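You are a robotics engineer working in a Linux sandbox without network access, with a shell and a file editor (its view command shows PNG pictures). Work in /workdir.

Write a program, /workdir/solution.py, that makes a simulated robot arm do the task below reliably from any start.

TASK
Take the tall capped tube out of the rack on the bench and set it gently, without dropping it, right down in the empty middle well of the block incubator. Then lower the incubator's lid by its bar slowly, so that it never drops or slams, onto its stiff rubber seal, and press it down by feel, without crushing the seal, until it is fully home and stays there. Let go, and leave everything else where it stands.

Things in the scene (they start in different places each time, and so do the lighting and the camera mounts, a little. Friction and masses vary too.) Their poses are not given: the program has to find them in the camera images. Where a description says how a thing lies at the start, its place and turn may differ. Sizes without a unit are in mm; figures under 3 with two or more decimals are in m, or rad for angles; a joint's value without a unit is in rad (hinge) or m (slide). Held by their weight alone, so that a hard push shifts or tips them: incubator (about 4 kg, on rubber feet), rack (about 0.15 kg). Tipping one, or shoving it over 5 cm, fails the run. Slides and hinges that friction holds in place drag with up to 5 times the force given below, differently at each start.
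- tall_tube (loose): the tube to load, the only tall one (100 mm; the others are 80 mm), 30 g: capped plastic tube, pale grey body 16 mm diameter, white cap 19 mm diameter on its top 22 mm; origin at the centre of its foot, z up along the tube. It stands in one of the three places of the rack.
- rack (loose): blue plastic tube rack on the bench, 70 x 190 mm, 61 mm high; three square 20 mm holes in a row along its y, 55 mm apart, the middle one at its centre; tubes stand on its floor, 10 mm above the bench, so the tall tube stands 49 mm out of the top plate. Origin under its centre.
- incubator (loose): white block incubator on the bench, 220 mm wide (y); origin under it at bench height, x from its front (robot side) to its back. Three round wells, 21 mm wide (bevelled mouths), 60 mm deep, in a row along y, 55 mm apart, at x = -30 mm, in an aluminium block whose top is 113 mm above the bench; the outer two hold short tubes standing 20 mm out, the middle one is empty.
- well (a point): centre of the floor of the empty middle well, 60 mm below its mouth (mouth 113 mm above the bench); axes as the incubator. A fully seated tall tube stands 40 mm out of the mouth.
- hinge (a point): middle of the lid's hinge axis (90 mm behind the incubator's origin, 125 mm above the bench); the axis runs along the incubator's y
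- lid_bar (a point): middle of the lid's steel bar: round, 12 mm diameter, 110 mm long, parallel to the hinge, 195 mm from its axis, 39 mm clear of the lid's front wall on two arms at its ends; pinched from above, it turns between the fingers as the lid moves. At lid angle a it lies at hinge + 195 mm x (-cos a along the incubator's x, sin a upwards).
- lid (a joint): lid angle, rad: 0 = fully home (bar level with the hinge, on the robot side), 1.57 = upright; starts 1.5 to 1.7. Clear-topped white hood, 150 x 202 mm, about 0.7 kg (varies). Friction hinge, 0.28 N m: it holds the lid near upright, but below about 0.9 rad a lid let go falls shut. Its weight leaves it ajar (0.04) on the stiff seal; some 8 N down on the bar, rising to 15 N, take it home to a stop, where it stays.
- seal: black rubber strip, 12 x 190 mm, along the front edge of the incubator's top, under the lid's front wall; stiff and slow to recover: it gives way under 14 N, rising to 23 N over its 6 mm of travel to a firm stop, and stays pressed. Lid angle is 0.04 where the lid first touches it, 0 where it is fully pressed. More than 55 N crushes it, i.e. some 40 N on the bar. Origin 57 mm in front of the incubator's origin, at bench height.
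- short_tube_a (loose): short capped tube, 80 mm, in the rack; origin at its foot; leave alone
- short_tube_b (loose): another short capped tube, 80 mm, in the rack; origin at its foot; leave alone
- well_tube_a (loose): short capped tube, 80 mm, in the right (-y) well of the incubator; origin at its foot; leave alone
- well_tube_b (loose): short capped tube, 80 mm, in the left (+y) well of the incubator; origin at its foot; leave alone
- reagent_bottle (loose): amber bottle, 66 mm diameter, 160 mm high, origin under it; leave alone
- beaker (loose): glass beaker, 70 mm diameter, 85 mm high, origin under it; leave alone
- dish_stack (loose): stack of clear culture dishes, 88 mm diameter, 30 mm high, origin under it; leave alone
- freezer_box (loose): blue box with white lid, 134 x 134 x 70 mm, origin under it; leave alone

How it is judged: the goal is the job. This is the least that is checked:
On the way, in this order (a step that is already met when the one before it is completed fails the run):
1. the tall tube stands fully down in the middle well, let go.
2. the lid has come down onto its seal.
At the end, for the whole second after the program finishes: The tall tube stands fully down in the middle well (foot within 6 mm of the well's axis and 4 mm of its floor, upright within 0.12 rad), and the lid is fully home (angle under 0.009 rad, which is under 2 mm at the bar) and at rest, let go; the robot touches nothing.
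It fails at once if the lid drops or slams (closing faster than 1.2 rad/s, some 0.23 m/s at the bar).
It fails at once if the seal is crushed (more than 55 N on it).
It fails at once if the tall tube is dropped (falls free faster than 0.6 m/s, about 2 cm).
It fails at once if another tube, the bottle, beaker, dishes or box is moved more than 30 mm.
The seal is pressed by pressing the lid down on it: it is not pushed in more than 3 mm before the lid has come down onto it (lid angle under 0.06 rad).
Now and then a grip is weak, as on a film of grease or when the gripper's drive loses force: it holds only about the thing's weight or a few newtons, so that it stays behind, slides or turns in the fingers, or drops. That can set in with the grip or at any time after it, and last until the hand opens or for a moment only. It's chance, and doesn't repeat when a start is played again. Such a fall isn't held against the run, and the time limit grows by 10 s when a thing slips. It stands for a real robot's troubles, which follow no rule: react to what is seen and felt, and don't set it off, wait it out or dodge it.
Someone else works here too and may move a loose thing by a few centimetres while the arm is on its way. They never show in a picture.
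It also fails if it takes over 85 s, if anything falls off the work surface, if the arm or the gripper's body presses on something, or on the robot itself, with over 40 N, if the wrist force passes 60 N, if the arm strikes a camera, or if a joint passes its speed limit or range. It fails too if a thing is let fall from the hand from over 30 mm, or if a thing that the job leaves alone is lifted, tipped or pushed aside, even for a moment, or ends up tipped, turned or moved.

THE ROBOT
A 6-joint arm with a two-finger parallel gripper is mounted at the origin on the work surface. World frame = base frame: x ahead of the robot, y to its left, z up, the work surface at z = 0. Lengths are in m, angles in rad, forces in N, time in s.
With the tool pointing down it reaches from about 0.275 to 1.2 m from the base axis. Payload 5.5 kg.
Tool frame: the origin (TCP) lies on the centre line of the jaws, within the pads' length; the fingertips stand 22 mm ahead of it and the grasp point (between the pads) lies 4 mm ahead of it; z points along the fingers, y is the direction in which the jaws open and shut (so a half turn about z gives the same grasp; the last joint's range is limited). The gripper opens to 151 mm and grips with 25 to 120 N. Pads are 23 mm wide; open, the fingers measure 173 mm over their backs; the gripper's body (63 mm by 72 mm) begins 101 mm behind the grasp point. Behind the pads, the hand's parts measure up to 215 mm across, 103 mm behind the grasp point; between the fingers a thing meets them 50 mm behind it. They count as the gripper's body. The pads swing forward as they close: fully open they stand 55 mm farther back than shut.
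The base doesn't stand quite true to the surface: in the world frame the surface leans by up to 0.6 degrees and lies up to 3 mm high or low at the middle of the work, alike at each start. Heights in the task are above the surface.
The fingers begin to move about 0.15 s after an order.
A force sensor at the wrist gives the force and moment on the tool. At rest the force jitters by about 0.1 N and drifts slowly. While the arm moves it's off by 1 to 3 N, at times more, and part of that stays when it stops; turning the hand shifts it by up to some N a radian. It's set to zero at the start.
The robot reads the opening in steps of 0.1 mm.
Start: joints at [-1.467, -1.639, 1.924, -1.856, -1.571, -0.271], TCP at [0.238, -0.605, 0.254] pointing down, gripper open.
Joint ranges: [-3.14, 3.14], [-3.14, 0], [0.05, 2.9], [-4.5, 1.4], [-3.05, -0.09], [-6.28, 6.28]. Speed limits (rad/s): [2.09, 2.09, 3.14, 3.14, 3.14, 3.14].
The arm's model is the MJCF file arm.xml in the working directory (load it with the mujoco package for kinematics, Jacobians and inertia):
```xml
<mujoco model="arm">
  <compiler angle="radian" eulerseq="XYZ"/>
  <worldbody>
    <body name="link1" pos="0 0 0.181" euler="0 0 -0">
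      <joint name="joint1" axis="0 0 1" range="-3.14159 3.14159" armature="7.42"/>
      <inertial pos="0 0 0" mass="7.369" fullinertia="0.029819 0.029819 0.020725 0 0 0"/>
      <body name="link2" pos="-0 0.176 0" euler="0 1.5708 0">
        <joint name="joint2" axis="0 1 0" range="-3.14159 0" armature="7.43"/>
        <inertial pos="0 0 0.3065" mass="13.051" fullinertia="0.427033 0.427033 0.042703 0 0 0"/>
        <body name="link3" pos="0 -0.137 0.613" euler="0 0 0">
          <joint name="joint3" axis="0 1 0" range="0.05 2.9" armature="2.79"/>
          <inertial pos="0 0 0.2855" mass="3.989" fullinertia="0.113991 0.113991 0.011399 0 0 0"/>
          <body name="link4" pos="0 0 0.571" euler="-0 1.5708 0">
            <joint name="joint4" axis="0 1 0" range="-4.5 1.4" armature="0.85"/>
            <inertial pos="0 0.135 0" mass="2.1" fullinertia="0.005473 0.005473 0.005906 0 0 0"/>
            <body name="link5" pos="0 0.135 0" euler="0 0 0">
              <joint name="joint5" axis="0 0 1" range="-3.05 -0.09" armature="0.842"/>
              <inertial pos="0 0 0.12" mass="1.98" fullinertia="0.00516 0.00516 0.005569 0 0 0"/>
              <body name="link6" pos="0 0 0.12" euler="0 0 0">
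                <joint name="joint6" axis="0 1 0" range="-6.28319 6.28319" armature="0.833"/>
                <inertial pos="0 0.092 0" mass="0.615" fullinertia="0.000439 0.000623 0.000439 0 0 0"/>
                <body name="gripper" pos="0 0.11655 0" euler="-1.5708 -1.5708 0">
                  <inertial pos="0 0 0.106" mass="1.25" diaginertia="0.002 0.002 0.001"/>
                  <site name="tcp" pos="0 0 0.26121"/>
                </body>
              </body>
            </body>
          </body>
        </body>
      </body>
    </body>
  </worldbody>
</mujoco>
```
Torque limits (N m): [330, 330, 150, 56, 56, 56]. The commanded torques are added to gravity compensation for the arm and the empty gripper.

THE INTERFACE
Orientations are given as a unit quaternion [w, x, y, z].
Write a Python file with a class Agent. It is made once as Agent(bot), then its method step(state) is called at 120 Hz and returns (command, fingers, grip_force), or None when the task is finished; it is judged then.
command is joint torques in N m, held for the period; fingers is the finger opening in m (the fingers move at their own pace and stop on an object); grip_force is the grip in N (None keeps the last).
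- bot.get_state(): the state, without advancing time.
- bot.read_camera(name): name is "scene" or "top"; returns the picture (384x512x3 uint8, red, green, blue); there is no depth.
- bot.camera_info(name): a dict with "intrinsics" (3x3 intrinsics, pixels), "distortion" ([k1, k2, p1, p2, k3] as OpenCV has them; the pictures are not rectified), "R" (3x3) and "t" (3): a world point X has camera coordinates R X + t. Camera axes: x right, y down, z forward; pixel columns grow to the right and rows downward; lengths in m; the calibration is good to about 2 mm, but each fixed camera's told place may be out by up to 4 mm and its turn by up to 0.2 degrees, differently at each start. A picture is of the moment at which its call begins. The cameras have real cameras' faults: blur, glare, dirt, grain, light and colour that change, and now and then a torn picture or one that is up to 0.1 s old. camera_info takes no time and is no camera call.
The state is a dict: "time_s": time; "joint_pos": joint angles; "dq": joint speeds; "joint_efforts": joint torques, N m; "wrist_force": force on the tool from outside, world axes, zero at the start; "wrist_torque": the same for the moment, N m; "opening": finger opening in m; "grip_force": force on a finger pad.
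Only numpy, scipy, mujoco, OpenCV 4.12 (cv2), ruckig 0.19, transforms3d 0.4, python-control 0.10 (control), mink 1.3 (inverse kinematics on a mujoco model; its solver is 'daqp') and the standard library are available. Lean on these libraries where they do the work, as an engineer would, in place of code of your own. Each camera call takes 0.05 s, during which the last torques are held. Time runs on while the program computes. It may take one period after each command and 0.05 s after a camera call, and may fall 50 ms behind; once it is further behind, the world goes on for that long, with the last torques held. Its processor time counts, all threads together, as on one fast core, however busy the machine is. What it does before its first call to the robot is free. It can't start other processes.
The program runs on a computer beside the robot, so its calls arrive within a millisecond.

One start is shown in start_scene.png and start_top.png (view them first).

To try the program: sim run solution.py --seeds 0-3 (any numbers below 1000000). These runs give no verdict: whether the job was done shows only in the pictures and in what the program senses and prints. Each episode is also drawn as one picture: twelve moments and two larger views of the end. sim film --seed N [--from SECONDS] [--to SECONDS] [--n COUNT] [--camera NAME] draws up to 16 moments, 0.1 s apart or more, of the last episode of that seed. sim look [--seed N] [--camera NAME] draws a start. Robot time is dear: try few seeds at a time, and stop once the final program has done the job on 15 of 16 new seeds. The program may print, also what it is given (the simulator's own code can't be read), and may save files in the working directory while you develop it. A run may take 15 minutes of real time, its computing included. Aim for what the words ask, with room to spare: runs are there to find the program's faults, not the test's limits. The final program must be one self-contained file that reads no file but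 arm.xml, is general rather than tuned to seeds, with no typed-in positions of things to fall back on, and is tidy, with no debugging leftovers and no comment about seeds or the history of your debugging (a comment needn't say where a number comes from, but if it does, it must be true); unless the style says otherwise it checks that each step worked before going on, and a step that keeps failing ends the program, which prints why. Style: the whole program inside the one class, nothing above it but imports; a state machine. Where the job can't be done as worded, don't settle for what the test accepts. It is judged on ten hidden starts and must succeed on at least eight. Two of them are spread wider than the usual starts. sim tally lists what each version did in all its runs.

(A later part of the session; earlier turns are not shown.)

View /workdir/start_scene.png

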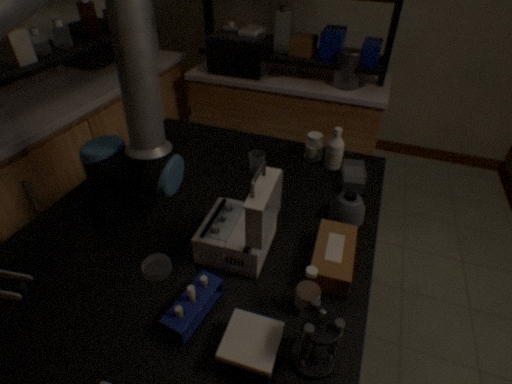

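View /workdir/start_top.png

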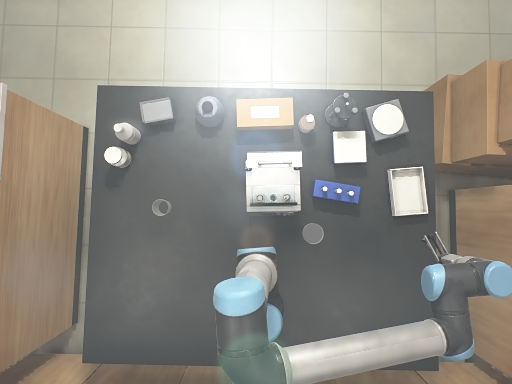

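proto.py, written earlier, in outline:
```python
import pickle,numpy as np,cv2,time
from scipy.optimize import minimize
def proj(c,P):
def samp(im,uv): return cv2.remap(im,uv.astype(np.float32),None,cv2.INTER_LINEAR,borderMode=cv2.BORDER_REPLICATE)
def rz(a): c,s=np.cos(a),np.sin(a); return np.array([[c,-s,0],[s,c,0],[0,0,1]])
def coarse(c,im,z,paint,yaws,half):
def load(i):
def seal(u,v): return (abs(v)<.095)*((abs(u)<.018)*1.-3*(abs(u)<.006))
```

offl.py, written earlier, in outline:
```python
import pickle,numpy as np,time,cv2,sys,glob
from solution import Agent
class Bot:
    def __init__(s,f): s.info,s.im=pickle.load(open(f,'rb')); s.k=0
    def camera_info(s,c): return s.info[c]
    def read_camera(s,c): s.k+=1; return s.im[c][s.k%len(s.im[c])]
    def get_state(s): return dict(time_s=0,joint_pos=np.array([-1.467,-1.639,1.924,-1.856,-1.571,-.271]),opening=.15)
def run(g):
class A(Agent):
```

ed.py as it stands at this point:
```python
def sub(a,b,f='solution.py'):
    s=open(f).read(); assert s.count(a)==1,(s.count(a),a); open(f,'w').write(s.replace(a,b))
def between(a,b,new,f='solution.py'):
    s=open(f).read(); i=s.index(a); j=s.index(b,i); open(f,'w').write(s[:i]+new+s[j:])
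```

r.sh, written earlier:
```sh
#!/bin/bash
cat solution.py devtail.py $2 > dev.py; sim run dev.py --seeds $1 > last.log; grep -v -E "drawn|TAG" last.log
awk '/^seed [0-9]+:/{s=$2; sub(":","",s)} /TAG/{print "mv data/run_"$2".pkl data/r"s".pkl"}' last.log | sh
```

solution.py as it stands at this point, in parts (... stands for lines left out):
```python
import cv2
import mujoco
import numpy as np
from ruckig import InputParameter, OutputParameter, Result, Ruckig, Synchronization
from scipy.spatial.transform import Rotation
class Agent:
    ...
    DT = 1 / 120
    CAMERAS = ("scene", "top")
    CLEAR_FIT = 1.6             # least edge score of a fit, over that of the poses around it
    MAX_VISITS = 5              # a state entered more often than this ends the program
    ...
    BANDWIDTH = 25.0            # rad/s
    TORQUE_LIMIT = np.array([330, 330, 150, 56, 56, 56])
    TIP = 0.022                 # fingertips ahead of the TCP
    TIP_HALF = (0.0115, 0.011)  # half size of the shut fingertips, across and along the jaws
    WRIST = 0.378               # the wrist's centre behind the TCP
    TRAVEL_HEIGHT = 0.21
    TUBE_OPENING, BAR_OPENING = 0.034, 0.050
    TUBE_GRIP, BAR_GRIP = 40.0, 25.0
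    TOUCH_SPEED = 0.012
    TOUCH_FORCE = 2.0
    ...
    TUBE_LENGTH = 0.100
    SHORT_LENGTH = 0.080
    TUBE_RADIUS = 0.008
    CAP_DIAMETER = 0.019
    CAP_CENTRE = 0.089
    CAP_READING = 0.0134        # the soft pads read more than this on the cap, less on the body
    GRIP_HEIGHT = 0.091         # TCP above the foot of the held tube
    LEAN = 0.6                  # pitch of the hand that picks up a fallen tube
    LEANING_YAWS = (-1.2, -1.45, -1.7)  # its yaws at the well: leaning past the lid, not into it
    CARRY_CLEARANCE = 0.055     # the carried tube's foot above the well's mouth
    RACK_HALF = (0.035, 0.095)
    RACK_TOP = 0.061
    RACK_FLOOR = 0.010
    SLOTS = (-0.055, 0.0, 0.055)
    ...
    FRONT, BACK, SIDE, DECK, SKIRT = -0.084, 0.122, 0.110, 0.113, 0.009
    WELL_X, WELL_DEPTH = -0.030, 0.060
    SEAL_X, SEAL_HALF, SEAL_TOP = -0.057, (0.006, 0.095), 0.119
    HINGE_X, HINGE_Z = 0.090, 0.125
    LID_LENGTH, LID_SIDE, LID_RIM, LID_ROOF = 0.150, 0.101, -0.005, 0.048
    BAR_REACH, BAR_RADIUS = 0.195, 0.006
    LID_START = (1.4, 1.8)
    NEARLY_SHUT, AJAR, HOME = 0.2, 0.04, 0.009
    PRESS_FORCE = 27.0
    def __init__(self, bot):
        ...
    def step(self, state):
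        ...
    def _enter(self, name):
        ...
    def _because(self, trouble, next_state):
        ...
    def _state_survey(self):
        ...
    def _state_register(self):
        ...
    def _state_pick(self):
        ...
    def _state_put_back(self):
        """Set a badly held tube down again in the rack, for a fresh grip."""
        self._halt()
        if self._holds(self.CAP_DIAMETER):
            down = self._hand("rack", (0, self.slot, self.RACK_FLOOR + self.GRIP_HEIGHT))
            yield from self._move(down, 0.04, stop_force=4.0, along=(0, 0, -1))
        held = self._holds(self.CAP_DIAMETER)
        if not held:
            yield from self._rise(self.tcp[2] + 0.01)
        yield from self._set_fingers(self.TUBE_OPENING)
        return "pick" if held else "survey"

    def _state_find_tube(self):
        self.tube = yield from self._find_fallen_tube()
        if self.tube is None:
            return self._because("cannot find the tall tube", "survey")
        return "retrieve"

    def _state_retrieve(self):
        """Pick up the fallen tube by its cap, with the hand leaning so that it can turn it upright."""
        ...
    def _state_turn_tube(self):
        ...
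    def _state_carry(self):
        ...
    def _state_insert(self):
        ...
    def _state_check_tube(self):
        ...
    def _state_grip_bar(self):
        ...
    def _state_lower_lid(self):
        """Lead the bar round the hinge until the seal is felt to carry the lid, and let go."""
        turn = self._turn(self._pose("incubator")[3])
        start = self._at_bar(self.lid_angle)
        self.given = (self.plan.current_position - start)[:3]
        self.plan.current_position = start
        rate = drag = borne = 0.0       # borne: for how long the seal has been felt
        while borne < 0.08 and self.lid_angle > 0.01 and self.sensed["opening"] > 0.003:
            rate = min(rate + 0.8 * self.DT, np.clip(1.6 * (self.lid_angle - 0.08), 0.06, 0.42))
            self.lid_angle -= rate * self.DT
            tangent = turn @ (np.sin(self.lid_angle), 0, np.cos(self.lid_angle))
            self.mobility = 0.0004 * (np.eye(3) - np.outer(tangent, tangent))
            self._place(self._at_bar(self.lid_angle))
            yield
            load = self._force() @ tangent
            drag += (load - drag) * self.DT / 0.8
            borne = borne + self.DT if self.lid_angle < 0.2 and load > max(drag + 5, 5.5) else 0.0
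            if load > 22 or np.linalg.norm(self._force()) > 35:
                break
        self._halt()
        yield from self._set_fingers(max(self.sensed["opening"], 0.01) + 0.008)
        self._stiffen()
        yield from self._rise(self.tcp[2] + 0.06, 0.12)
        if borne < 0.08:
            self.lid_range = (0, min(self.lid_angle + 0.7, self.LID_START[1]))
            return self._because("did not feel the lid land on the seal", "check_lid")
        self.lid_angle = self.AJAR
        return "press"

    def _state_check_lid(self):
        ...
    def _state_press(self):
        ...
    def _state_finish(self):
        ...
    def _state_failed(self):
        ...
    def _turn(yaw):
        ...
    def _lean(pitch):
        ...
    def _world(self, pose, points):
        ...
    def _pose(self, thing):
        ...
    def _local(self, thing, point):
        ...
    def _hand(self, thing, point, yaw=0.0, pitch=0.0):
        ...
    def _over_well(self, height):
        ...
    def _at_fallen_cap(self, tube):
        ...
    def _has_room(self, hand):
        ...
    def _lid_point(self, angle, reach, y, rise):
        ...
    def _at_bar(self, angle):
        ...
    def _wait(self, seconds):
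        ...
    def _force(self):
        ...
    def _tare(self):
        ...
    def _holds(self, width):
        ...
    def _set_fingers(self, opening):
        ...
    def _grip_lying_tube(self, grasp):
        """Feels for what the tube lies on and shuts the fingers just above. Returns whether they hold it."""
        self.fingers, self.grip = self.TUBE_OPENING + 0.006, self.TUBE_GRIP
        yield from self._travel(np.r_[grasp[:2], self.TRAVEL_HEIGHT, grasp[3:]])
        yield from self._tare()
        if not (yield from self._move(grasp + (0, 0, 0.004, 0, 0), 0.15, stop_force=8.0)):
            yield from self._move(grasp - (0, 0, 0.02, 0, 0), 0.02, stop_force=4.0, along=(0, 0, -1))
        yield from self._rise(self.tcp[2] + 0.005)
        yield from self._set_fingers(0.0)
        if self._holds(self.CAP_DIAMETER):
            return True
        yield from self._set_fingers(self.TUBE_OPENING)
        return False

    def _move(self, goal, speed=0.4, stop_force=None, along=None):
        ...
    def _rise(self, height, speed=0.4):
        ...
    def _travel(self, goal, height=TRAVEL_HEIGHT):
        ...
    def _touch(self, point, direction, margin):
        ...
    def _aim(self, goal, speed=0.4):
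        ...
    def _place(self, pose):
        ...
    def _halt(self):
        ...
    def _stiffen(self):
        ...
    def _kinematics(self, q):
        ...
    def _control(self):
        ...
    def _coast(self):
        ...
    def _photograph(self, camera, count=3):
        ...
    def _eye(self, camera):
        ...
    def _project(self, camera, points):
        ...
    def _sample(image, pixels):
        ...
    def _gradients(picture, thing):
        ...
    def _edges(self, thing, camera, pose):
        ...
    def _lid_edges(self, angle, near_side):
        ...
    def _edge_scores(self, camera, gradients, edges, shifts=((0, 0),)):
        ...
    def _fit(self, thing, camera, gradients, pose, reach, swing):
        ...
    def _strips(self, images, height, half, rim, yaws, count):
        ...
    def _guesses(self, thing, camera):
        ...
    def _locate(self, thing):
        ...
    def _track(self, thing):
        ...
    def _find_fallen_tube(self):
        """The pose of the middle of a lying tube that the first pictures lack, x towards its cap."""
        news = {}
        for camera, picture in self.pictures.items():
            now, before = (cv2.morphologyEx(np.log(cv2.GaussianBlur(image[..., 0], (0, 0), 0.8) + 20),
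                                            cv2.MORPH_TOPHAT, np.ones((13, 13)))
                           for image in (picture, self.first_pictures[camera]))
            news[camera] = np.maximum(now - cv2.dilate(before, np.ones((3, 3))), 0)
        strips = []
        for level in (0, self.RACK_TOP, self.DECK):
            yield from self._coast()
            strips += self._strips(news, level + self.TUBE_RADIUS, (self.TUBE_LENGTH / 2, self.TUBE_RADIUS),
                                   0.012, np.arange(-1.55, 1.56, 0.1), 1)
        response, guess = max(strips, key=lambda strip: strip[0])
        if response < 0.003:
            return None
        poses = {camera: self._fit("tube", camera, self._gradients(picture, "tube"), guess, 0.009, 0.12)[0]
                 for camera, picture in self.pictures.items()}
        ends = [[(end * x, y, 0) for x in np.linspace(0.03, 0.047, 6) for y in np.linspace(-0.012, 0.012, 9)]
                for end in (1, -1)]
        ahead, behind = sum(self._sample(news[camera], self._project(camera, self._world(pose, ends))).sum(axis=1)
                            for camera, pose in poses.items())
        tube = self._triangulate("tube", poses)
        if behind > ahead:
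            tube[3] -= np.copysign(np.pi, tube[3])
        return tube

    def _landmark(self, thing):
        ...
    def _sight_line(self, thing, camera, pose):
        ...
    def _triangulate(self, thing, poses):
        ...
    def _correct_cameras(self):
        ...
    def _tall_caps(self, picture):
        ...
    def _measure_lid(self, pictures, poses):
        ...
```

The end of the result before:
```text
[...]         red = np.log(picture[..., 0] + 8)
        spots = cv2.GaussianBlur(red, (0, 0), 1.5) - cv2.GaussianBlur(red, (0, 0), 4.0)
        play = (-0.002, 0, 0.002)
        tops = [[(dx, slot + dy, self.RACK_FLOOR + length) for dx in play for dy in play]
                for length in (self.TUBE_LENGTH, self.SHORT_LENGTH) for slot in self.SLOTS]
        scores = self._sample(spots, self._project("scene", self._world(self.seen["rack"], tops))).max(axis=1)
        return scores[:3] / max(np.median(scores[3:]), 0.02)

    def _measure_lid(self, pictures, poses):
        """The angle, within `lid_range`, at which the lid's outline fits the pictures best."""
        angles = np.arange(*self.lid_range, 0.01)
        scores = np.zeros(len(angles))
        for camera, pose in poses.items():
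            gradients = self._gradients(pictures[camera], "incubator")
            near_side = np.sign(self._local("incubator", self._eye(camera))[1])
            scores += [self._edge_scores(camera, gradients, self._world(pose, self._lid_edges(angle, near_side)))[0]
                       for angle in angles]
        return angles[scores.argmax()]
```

```bash
cd /workdir; cat > tv.py <<'E'
from proto import *
T=[]
for i,(x,y,a) in ((2,(.5117,-.1122,1.472)),(3,(.4704,-.1227,-1.471))):
    D=pickle.load(open(f'data/r{i}.pkl','rb')); P=[p for p in D['pics'] if p[1]=='survey'][2:4]
    for t,st,c,p in P:
        u=proj(D['info'][c],np.array([x,y,.008])); im=cv2.getRectSubPix(p.astype('f'),(44,44),tuple(u.round()+.5))[...,::-1]
        T.append(cv2.resize(im/im.max()*255,(440,440),interpolation=cv2.INTER_NEAREST).astype('uint8'))
cv2.imwrite('m.png',np.hstack(T))
E
python tv.py; cat > offl3.py <<'E'
from offl import *
rng=np.random.default_rng(0); import io,contextlib
n=0
for i in range(8,24):
    b=Bot('data/s0.pkl'); D=pickle.load(open(f'data/r{i}.pkl','rb')); b.info=D['info']; pics=[(t,st,c,p.astype('f')) for t,st,c,p in D['pics']]
    a=Agent(b); a.pictures={c:p for t,st,c,p in pics[:2]}; [run(a._locate(th)) for th in ('rack','incubator')]; true=dict(a.seen)
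    for t,st,c,p in pics[2:]:
        th='rack' if st=='pick' else 'incubator'; a.lid_angle=.04 if st in('press','check_lid') and i!=12 else 1.57; b.im={'scene':[p]}
        for k in range(4):
            an=rng.uniform(0,6.3); d=np.r_[rng.uniform(.015,.05)*np.array([np.cos(an),np.sin(an)]),0,rng.uniform(-.15,.15)*(k%2)]*(k>0); a.seen[th]=true[th]+d
            with contextlib.redirect_stdout(io.StringIO()): run(a._track(th))
            e=(a.seen[th]-true[th])*1e3; n+=1
            if np.hypot(*e[:2])>(3 if a.lid_angle>1 else 7): print(i,st,d,e)
print(n)
E
python offl3.py
```

View /workdir/m.png

```text
21 pick [ 0.02  -0.005  0.    -0.   ] [20.132 -4.906  0.     0.   ]
476
```

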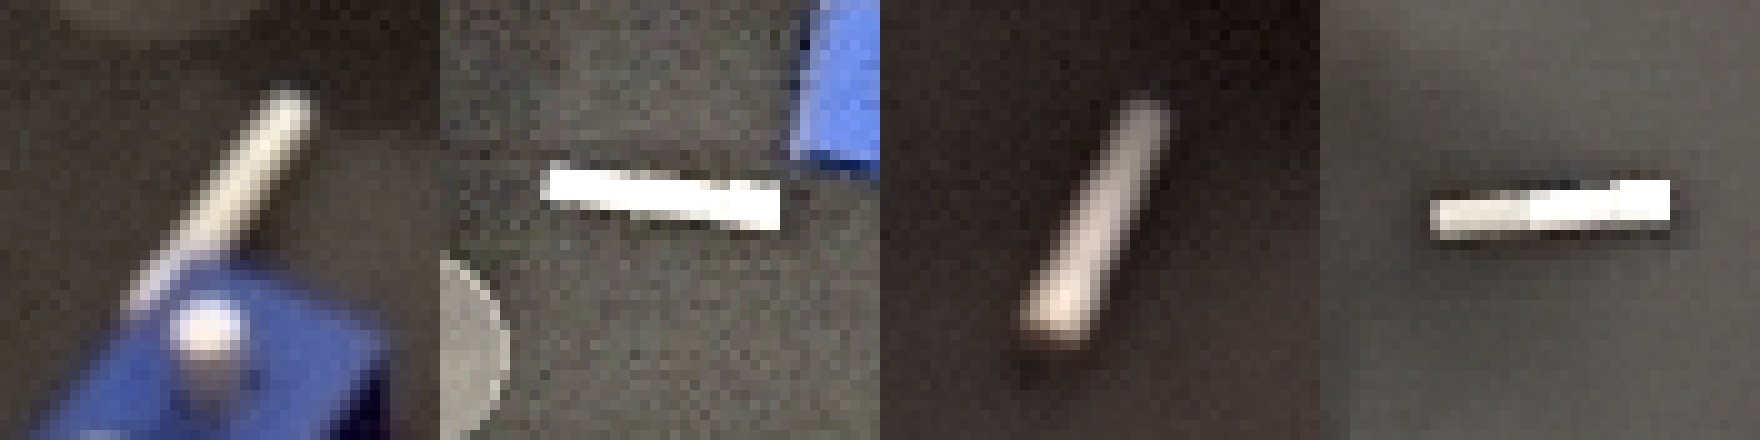

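```bash
cd /workdir; cat > e10.py <<'E'
from ed import *
between('        ahead, behind = sum(','        tube = self._triangulate','''        ahead, behind = self._sample(news["top"], self._project("top", self._world(poses["top"], ends))).sum(axis=1)
''')
sub('        if behind > ahead:\n','        if behind > ahead:      # the cap is the wider and whiter end\n')
between('        self._halt()\n        if self._holds(self.CAP_DIAMETER):','    def _state_find_tube','''        self._halt()
        if not self._holds(self.CAP_DIAMETER):
            return "survey"
        down = self._hand("rack", (0, self.slot, self.RACK_FLOOR + self.GRIP_HEIGHT))
        yield from self._wait(0.1)
        yield from self._move(down, 0.04, stop_force=4.0, along=(0, 0, -1))
        if self._holds(self.CAP_DIAMETER) and self.tcp[2] > down[2] + 0.04:
            return self._because("the tube is out of its hole already", "carry")
        yield from self._set_fingers(self.TUBE_OPENING)
        return "pick"

''')
sub('''        yield from self._travel(np.r_[grasp[:2], self.TRAVEL_HEIGHT, grasp[3:]])
''','''        above = grasp + (0, 0, 0.12, 0, 0)
        nearby = np.linalg.norm(grasp[:2] - self.tcp[:2]) < 0.12
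        yield from self._travel(above, above[2] if nearby else self.TRAVEL_HEIGHT)
''')
sub('''    def _state_find_tube(self):
''','''    def _state_find_tube(self):
        """Look for the tall tube, which is neither in the hand nor in the rack."""
''')
E
python e10.py; ./r.sh 2 drop.py; ./r.sh 12,21,22,24,25,26,27,28 | cut -c1-700
```

```text
seed 2: ran (94.06 s, 1.25 s of it while the program computed)
  peaks (forces smoothed over 0.04 s; joint_speed as a share of its limit): {'wrist_N': 28.69, 'joint_speed': 0.77}
  printed:
    register 2.0 | touch [0.0, 0.0, -2.1] | touch [-0.0, -0.2, 0.0] | touch [-4.9, 0.4, -0.0] | pick 16.3 | 21.4 s, pick: the grip on the tube gave way
    put_back 21.4 | pick 22.3 | carry 27.3 | 31.0 s, carry: lost the tube over the well
    check_tube 31.0 | 33.7 s, check_tube: the tube does not stand in the well
    touch None | survey 33.7 | find_tube 38.0 | TUBE [  512.5  -107.2     8.2 -1660.6]
    retrieve 38.5 | turn_tube 38.5 | WIDTH 0.012285 dz [ 0.5 -0.2 -3.7]
    retrieve 46.8 | WIDTH 0.01485 dz [ 0.3 -0.2 -2.4]
    carry 53.9 | insert 59.1 | given [-0.0, -0.0, 0.0] [-35.8, 16.8, 213.8] | given [-0.0, 0.0, 0.0] [-34.0, 12.1, 214.1] | given [-0.0, 0.1, 0.0] [-37.7, 21.5, 213.3] | given [-0.0, -0.0, 0.0] [-32.2, 7.4, 214.1] | given [0.8, -0.6, 0.0] [-39.2, 25.7, 160.6] | check_tube 70.2 | touch [-0.0, -0.0, 0.1] | grip_bar 73.9 | given [0.8, 0.0, 0.3] [79.4, 0.0, 316.4] | lower_lid 78.5 | {'rack': (array([ 547.5, -267.7,   -2. , -169. ]), array([-0.2, -0.4,  0.1,  0. ])), 'incubator': (array([564.8, 144.1,  -2.1, -87.5]), array([ 0.,  0.,  0., -3.]))}
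    given [1.6, 0.8, 0.8] [-103.8, 1.1, 136.7] | press 84.4 | given [-0.9, 0.0, 0.0] [-105.6, -0.0, 152.5] | touch [-0.0, -0.0, 0.1] | finish 92.1 | Done after 92.8 s: tube seated, lid home.
    {'rack': (array([ 547.5, -267.7,   -2. , -169. ]), array([-0.2, -0.4,  0.1,  0. ])), 'incubator': (array([564.8, 144.1,  -2.1, -87.5]), array([ 0.,  0.,  0., -3.]))}
1 run
seed 12: ran (52.98 s, 0.63 s of it while the program computed)
  peaks (forces smoothed over 0.04 s; joint_speed as a share of its limit): {'wrist_N': 27.77, 'joint_speed': 0.6}
  printed:
    register 2.0 | touch [0.0, 0.0, -0.8] | touch [0.1, 1.5, -0.0] | touch [-4.7, 0.3, -0.0] | pick 16.4 | carry 22.6 | insert 25.7 | given [0.1, -0.0, 0.0] [-29.8, -0.0, 145.9] | check_tube 30.4 | touch [-0.0, -0.0, 0.1] | grip_bar 32.8 | given [1.4, -0.0, 0.6] [82.2, 0.0, 316.8] | lower_lid 37.4 | given [1.5, -0.0, 1.1] [-103.7, -0.1, 137.3] | press 43.4 | given [-0.9, 0.0, 0.0] [-105.6, 0.0, 152.5] | touch [-0.0, -0.0, 0.1] | finish 51.0 | Done after 51.7 s: tube seated, lid home.
    {'rack': (array([ 421.7, -377.9,   -2.4, -286. ]), array([-1.3,  0.7, -0.5, -3. ])), 'incubator': (array([587.1, 218.3,  -1.9, -62.5]), array([ 0.,  0.,  0., -6.]))}
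seed 21: ran (58.89 s, 0.53 s of it while the program computed)
  peaks (forces smoothed over 0.04 s; joint_speed as a share of its limit): {'wrist_N': 29.01, 'joint_speed': 0.61}
  printed:
    register 2.0 | touch [0.0, 0.0, -2.1] | touch [-0.4, -4.8, 0.0] | touch [-2.8, 0.3, -0.0] | pick 16.7 | 22.8 s, pick: the grip on the tube gave way
    put_back 22.8 | pick 23.5 | carry 28.4 | insert 31.7 | given [-0.0, 0.1, 0.0] [-29.9, 0.1, 146.3] | check_tube 36.3 | touch [-0.0, -0.0, 0.1] | grip_bar 38.7 | given [1.0, -0.0, 0.5] [81.7, 0.0, 316.6] | lower_lid 43.4 | given [1.5, 0.3, 1.0] [-103.6, 0.4, 137.3] | press 49.3 | given [-1.0, 0.1, 0.0] [-105.6, -0.0, 152.4] | touch [-0.0, -0.0, 0.1] | finish 56.9 | Done after 57.6 s: tube seated, lid home.
    {'rack': (array([ 615.1, -181.4,   -1.8, -258. ]), array([ 0.5, -1.4,  0.6, -3. ])), 'incubator': (array([582.8,  88.6,  -2.4, -91. ]), array([ 0.,  0.,  0., -3.]))}
seed 22: ran (51.71 s, 0.52 s of it while the program computed)
  peaks (forces smoothed over 0.04 s; joint_speed as a share of its limit): {'wrist_N': 29.25, 'joint_speed': 0.62}
  printed:
    register 2.0 | touch [0.0, 0.0, -1.9] | touch [-0.1, 1.3, -0.0] | touch [-1.1, -0.1, -0.0] | pick 16.3 | carry 21.4 | insert 24.7 | given [0.0, -0.0, 0.0] [-29.9, -0.1, 145.9] | check_tube 29.3 | touch [-0.0, -0.0, 0.1] | grip_bar 31.7 | given [0.7, 0.0, 0.5] [94.8, -0.0, 316.8] | lower_lid 36.3 | given [1.3, 1.7, 1.4] [-103.2, 1.5, 137.8] | press 42.4 | given [-1.2, 0.0, 0.0] [-105.6, 0.0, 152.3] | touch [-0.0, -0.0, 0.0] | finish 49.8 | Done after 50.4 s: tube seated, lid home.
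    {'rack': (array([ 592.4, -127.4,   -1.8,  462. ]), array([ 0.7, -0.4,  0.3,  0. ])), 'incubator': (array([506.9, 109. ,  -2. , 106. ]), array([0., 0., 0., 9.]))}
seed 24: ran (51.68 s, 0.59 s of it while the program computed)
  peaks (forces smoothed over 0.04 s; joint_speed as a share of its limit): {'wrist_N': 29.27, 'joint_speed': 0.62}
  printed:
    register 2.0 | touch [0.0, 0.0, -1.3] | touch [0.2, -3.0, 0.0] | touch [1.1, 0.1, 0.0] | pick 16.8 | carry 22.3 | insert 24.7 | given [-0.0, -0.0, 0.0] [-30.0, -0.0, 145.8] | check_tube 29.4 | touch [-0.0, -0.0, 0.0] | grip_bar 31.8 | given [0.8, 0.0, 0.6] [89.2, -0.0, 316.9] | lower_lid 36.4 | given [1.4, 2.3, 1.3] [-103.2, 2.1, 137.6] | press 42.4 | given [-1.2, 0.1, 0.0] [-105.6, -0.0, 152.3] | touch [-0.0, -0.0, 0.0] | finish 49.7 | Done after 50.4 s: tube seated, lid home.
    {'rack': (array([ 399.4, -223.1,   -2. , -191. ]), array([ 0.7, -1.5,  0.6, 12. ])), 'incubator': (array([590.1,  38.8,  -2.6,  59.5]), array([ 0.,  0.,  0., 12.]))}
seed 25: ran (57.62 s, 0.55 s of it while the program computed)
  peaks (forces smoothed over 0.04 s; joint_speed as a share of its limit): {'wrist_N': 28.32, 'joint_speed': 0.61}
  printed:
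    register 2.0 | touch [0.0, 0.0, -0.9] | touch [0.0, 2.2, -0.0] | touch [-0.5, 0.0, -0.0] | pick 16.4 | 21.7 s, pick: the grip on the tube gave way
    put_back 21.7 | pick 22.6 | carry 27.6 | insert 30.5 | given [-0.0, -0.0, 0.0] [-30.0, -0.0, 146.9] | check_tube 35.0 | touch [-0.0, -0.0, 0.1] | grip_bar 37.4 | given [1.1, 0.0, 0.7] [89.7, -0.1, 317.1] | lower_lid 42.0 | given [1.5, -2.9, 1.3] [-103.5, -2.9, 137.5] | press 48.0 | given [-0.9, 0.0, 0.0] [-105.6, -0.0, 152.4] | touch [-0.0, -0.0, 0.1] | finish 55.7 | Done after 56.3 s: tube seated, lid home.
    {'rack': (array([ 432.9, -382.9,   -1.5,  166. ]), array([ 1.6, -0.2,  0.4,  6. ])), 'incubator': (array([498.3, 124.5,  -1.9, -13. ]), array([  0.,   0.,   0., -31.]))}
seed 26: ran (52.02 s, 0.54 s of it while the program computed)
  peaks (forces smoothed over 0.04 s; joint_speed as a share of its limit): {'wrist_N': 28.4, 'joint_speed': 0.63}
  printed:
    register 2.0 | touch [0.0, 0.0, -1.6] | touch [0.1, -1.2, 0.0] | touch [-0.6, -0.1, -0.0] | pick 16.4 | carry 21.6 | insert 24.6 | given [0.0, 0.1, 0.0] [-29.8, 0.1, 145.9] | check_tube 29.3 | touch [-0.0, -0.0, 0.1] | grip_bar 31.7 | given [0.5, 0.0, 0.2] [86.9, -0.0, 316.5] | lower_lid 36.3 | given [1.4, 1.0, 0.9] [-103.7, 1.0, 136.5] | press 42.4 | given [-0.9, 0.1, 0.0] [-105.6, 0.1, 152.4] | touch [-0.0, -0.0, 0.1] | finish 50.1 | Done after 50.7 s: tube seated, lid home.
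    {'rack': (array([ 532.8, -176.5,   -1.8,  -25. ]), array([-0.5, -1.2,  0.3,  3. ])), 'incubator': (array([491.7,  72.2,  -2.1, 122. ]), array([ 0.,  0.,  0., -3.]))}
seed 27: ran (51.72 s, 0.48 s of it while the program computed)
  peaks (forces smoothed over 0.04 s; joint_speed as a share of its limit): {'wrist_N': 28.47, 'joint_speed': 0.6}
  printed:
    register 2.0 | touch [0.0, 0.0, -1.8] | touch [0.0, 4.3, -0.0] | touch [-5.5, 0.0, -0.0] | pick 15.9 | carry 21.2 | insert 24.6 | given [0.0, 0.0, 0.0] [-29.9, 0.0, 146.3] | check_tube 29.2 | touch [-0.0, -0.0, 0.1] | grip_bar 31.6 | given [1.0, 0.0, 0.3] [75.7, 0.0, 316.0] | lower_lid 36.2 | given [1.5, 0.9, 0.7] [-103.7, 0.9, 136.3] | press 42.1 | given [-0.9, 0.0, 0.0] [-105.6, 0.0, 152.5] | touch [-0.0, -0.0, 0.1] | finish 49.8 | Done after 50.4 s: tube seated, lid home.
    {'rack': (array([ 567.4, -151.3,   -1.5, -176. ]), array([ 0.4, -1. ,  0.4,  3. ])), 'incubator': (array([544.7, 180.1,  -1.9,  -9. ]), array([0., 0., 0., 6.]))}
seed 28: ran (55.69 s, 0.68 s of it while the program computed)
  peaks (forces smoothed over 0.04 s; joint_speed as a share of its limit): {'wrist_N': 28.82, 'joint_speed': 0.6}
  printed:
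    register 2.0 | touch [0.0, 0.0, -1.4] | touch [-0.2, -2.1, 0.0] | touch [-0.8, 0.1, -0.0] | pick 16.9 | carry 22.7 | insert 26.9 | given [0.0, 0.0, 0.0] [-29.3, 0.0, 207.3] | given [-0.1, 0.0, 0.0] [-25.0, -0.0, 147.7] | check_tube 32.8 | touch [-0.0, -0.0, 0.1] | grip_bar 35.4 | given [1.0, -0.0, 0.7] [112.9, 0.0, 316.0] | lower_lid 40.0 | given [1.8, 2.3, 2.1] [-103.3, 2.5, 138.7] | press 46.4 | given [-1.1, 0.1, 0.0] [-105.6, -0.0, 152.4] | touch [-0.0, -0.0, 0.1] | finish 53.7 | Done after 54.4 s: tube seated, lid home.
    {'rack': (array([ 471.3, -294.3,   -0.8,  513. ]), array([ 1.9, -2.6,  1.3, 15. ])), 'incubator': (array([ 543.9,  133.7,   -2.1, -101. ]), array([ 0.,  0.,  0., 18.]))}
8 run
```

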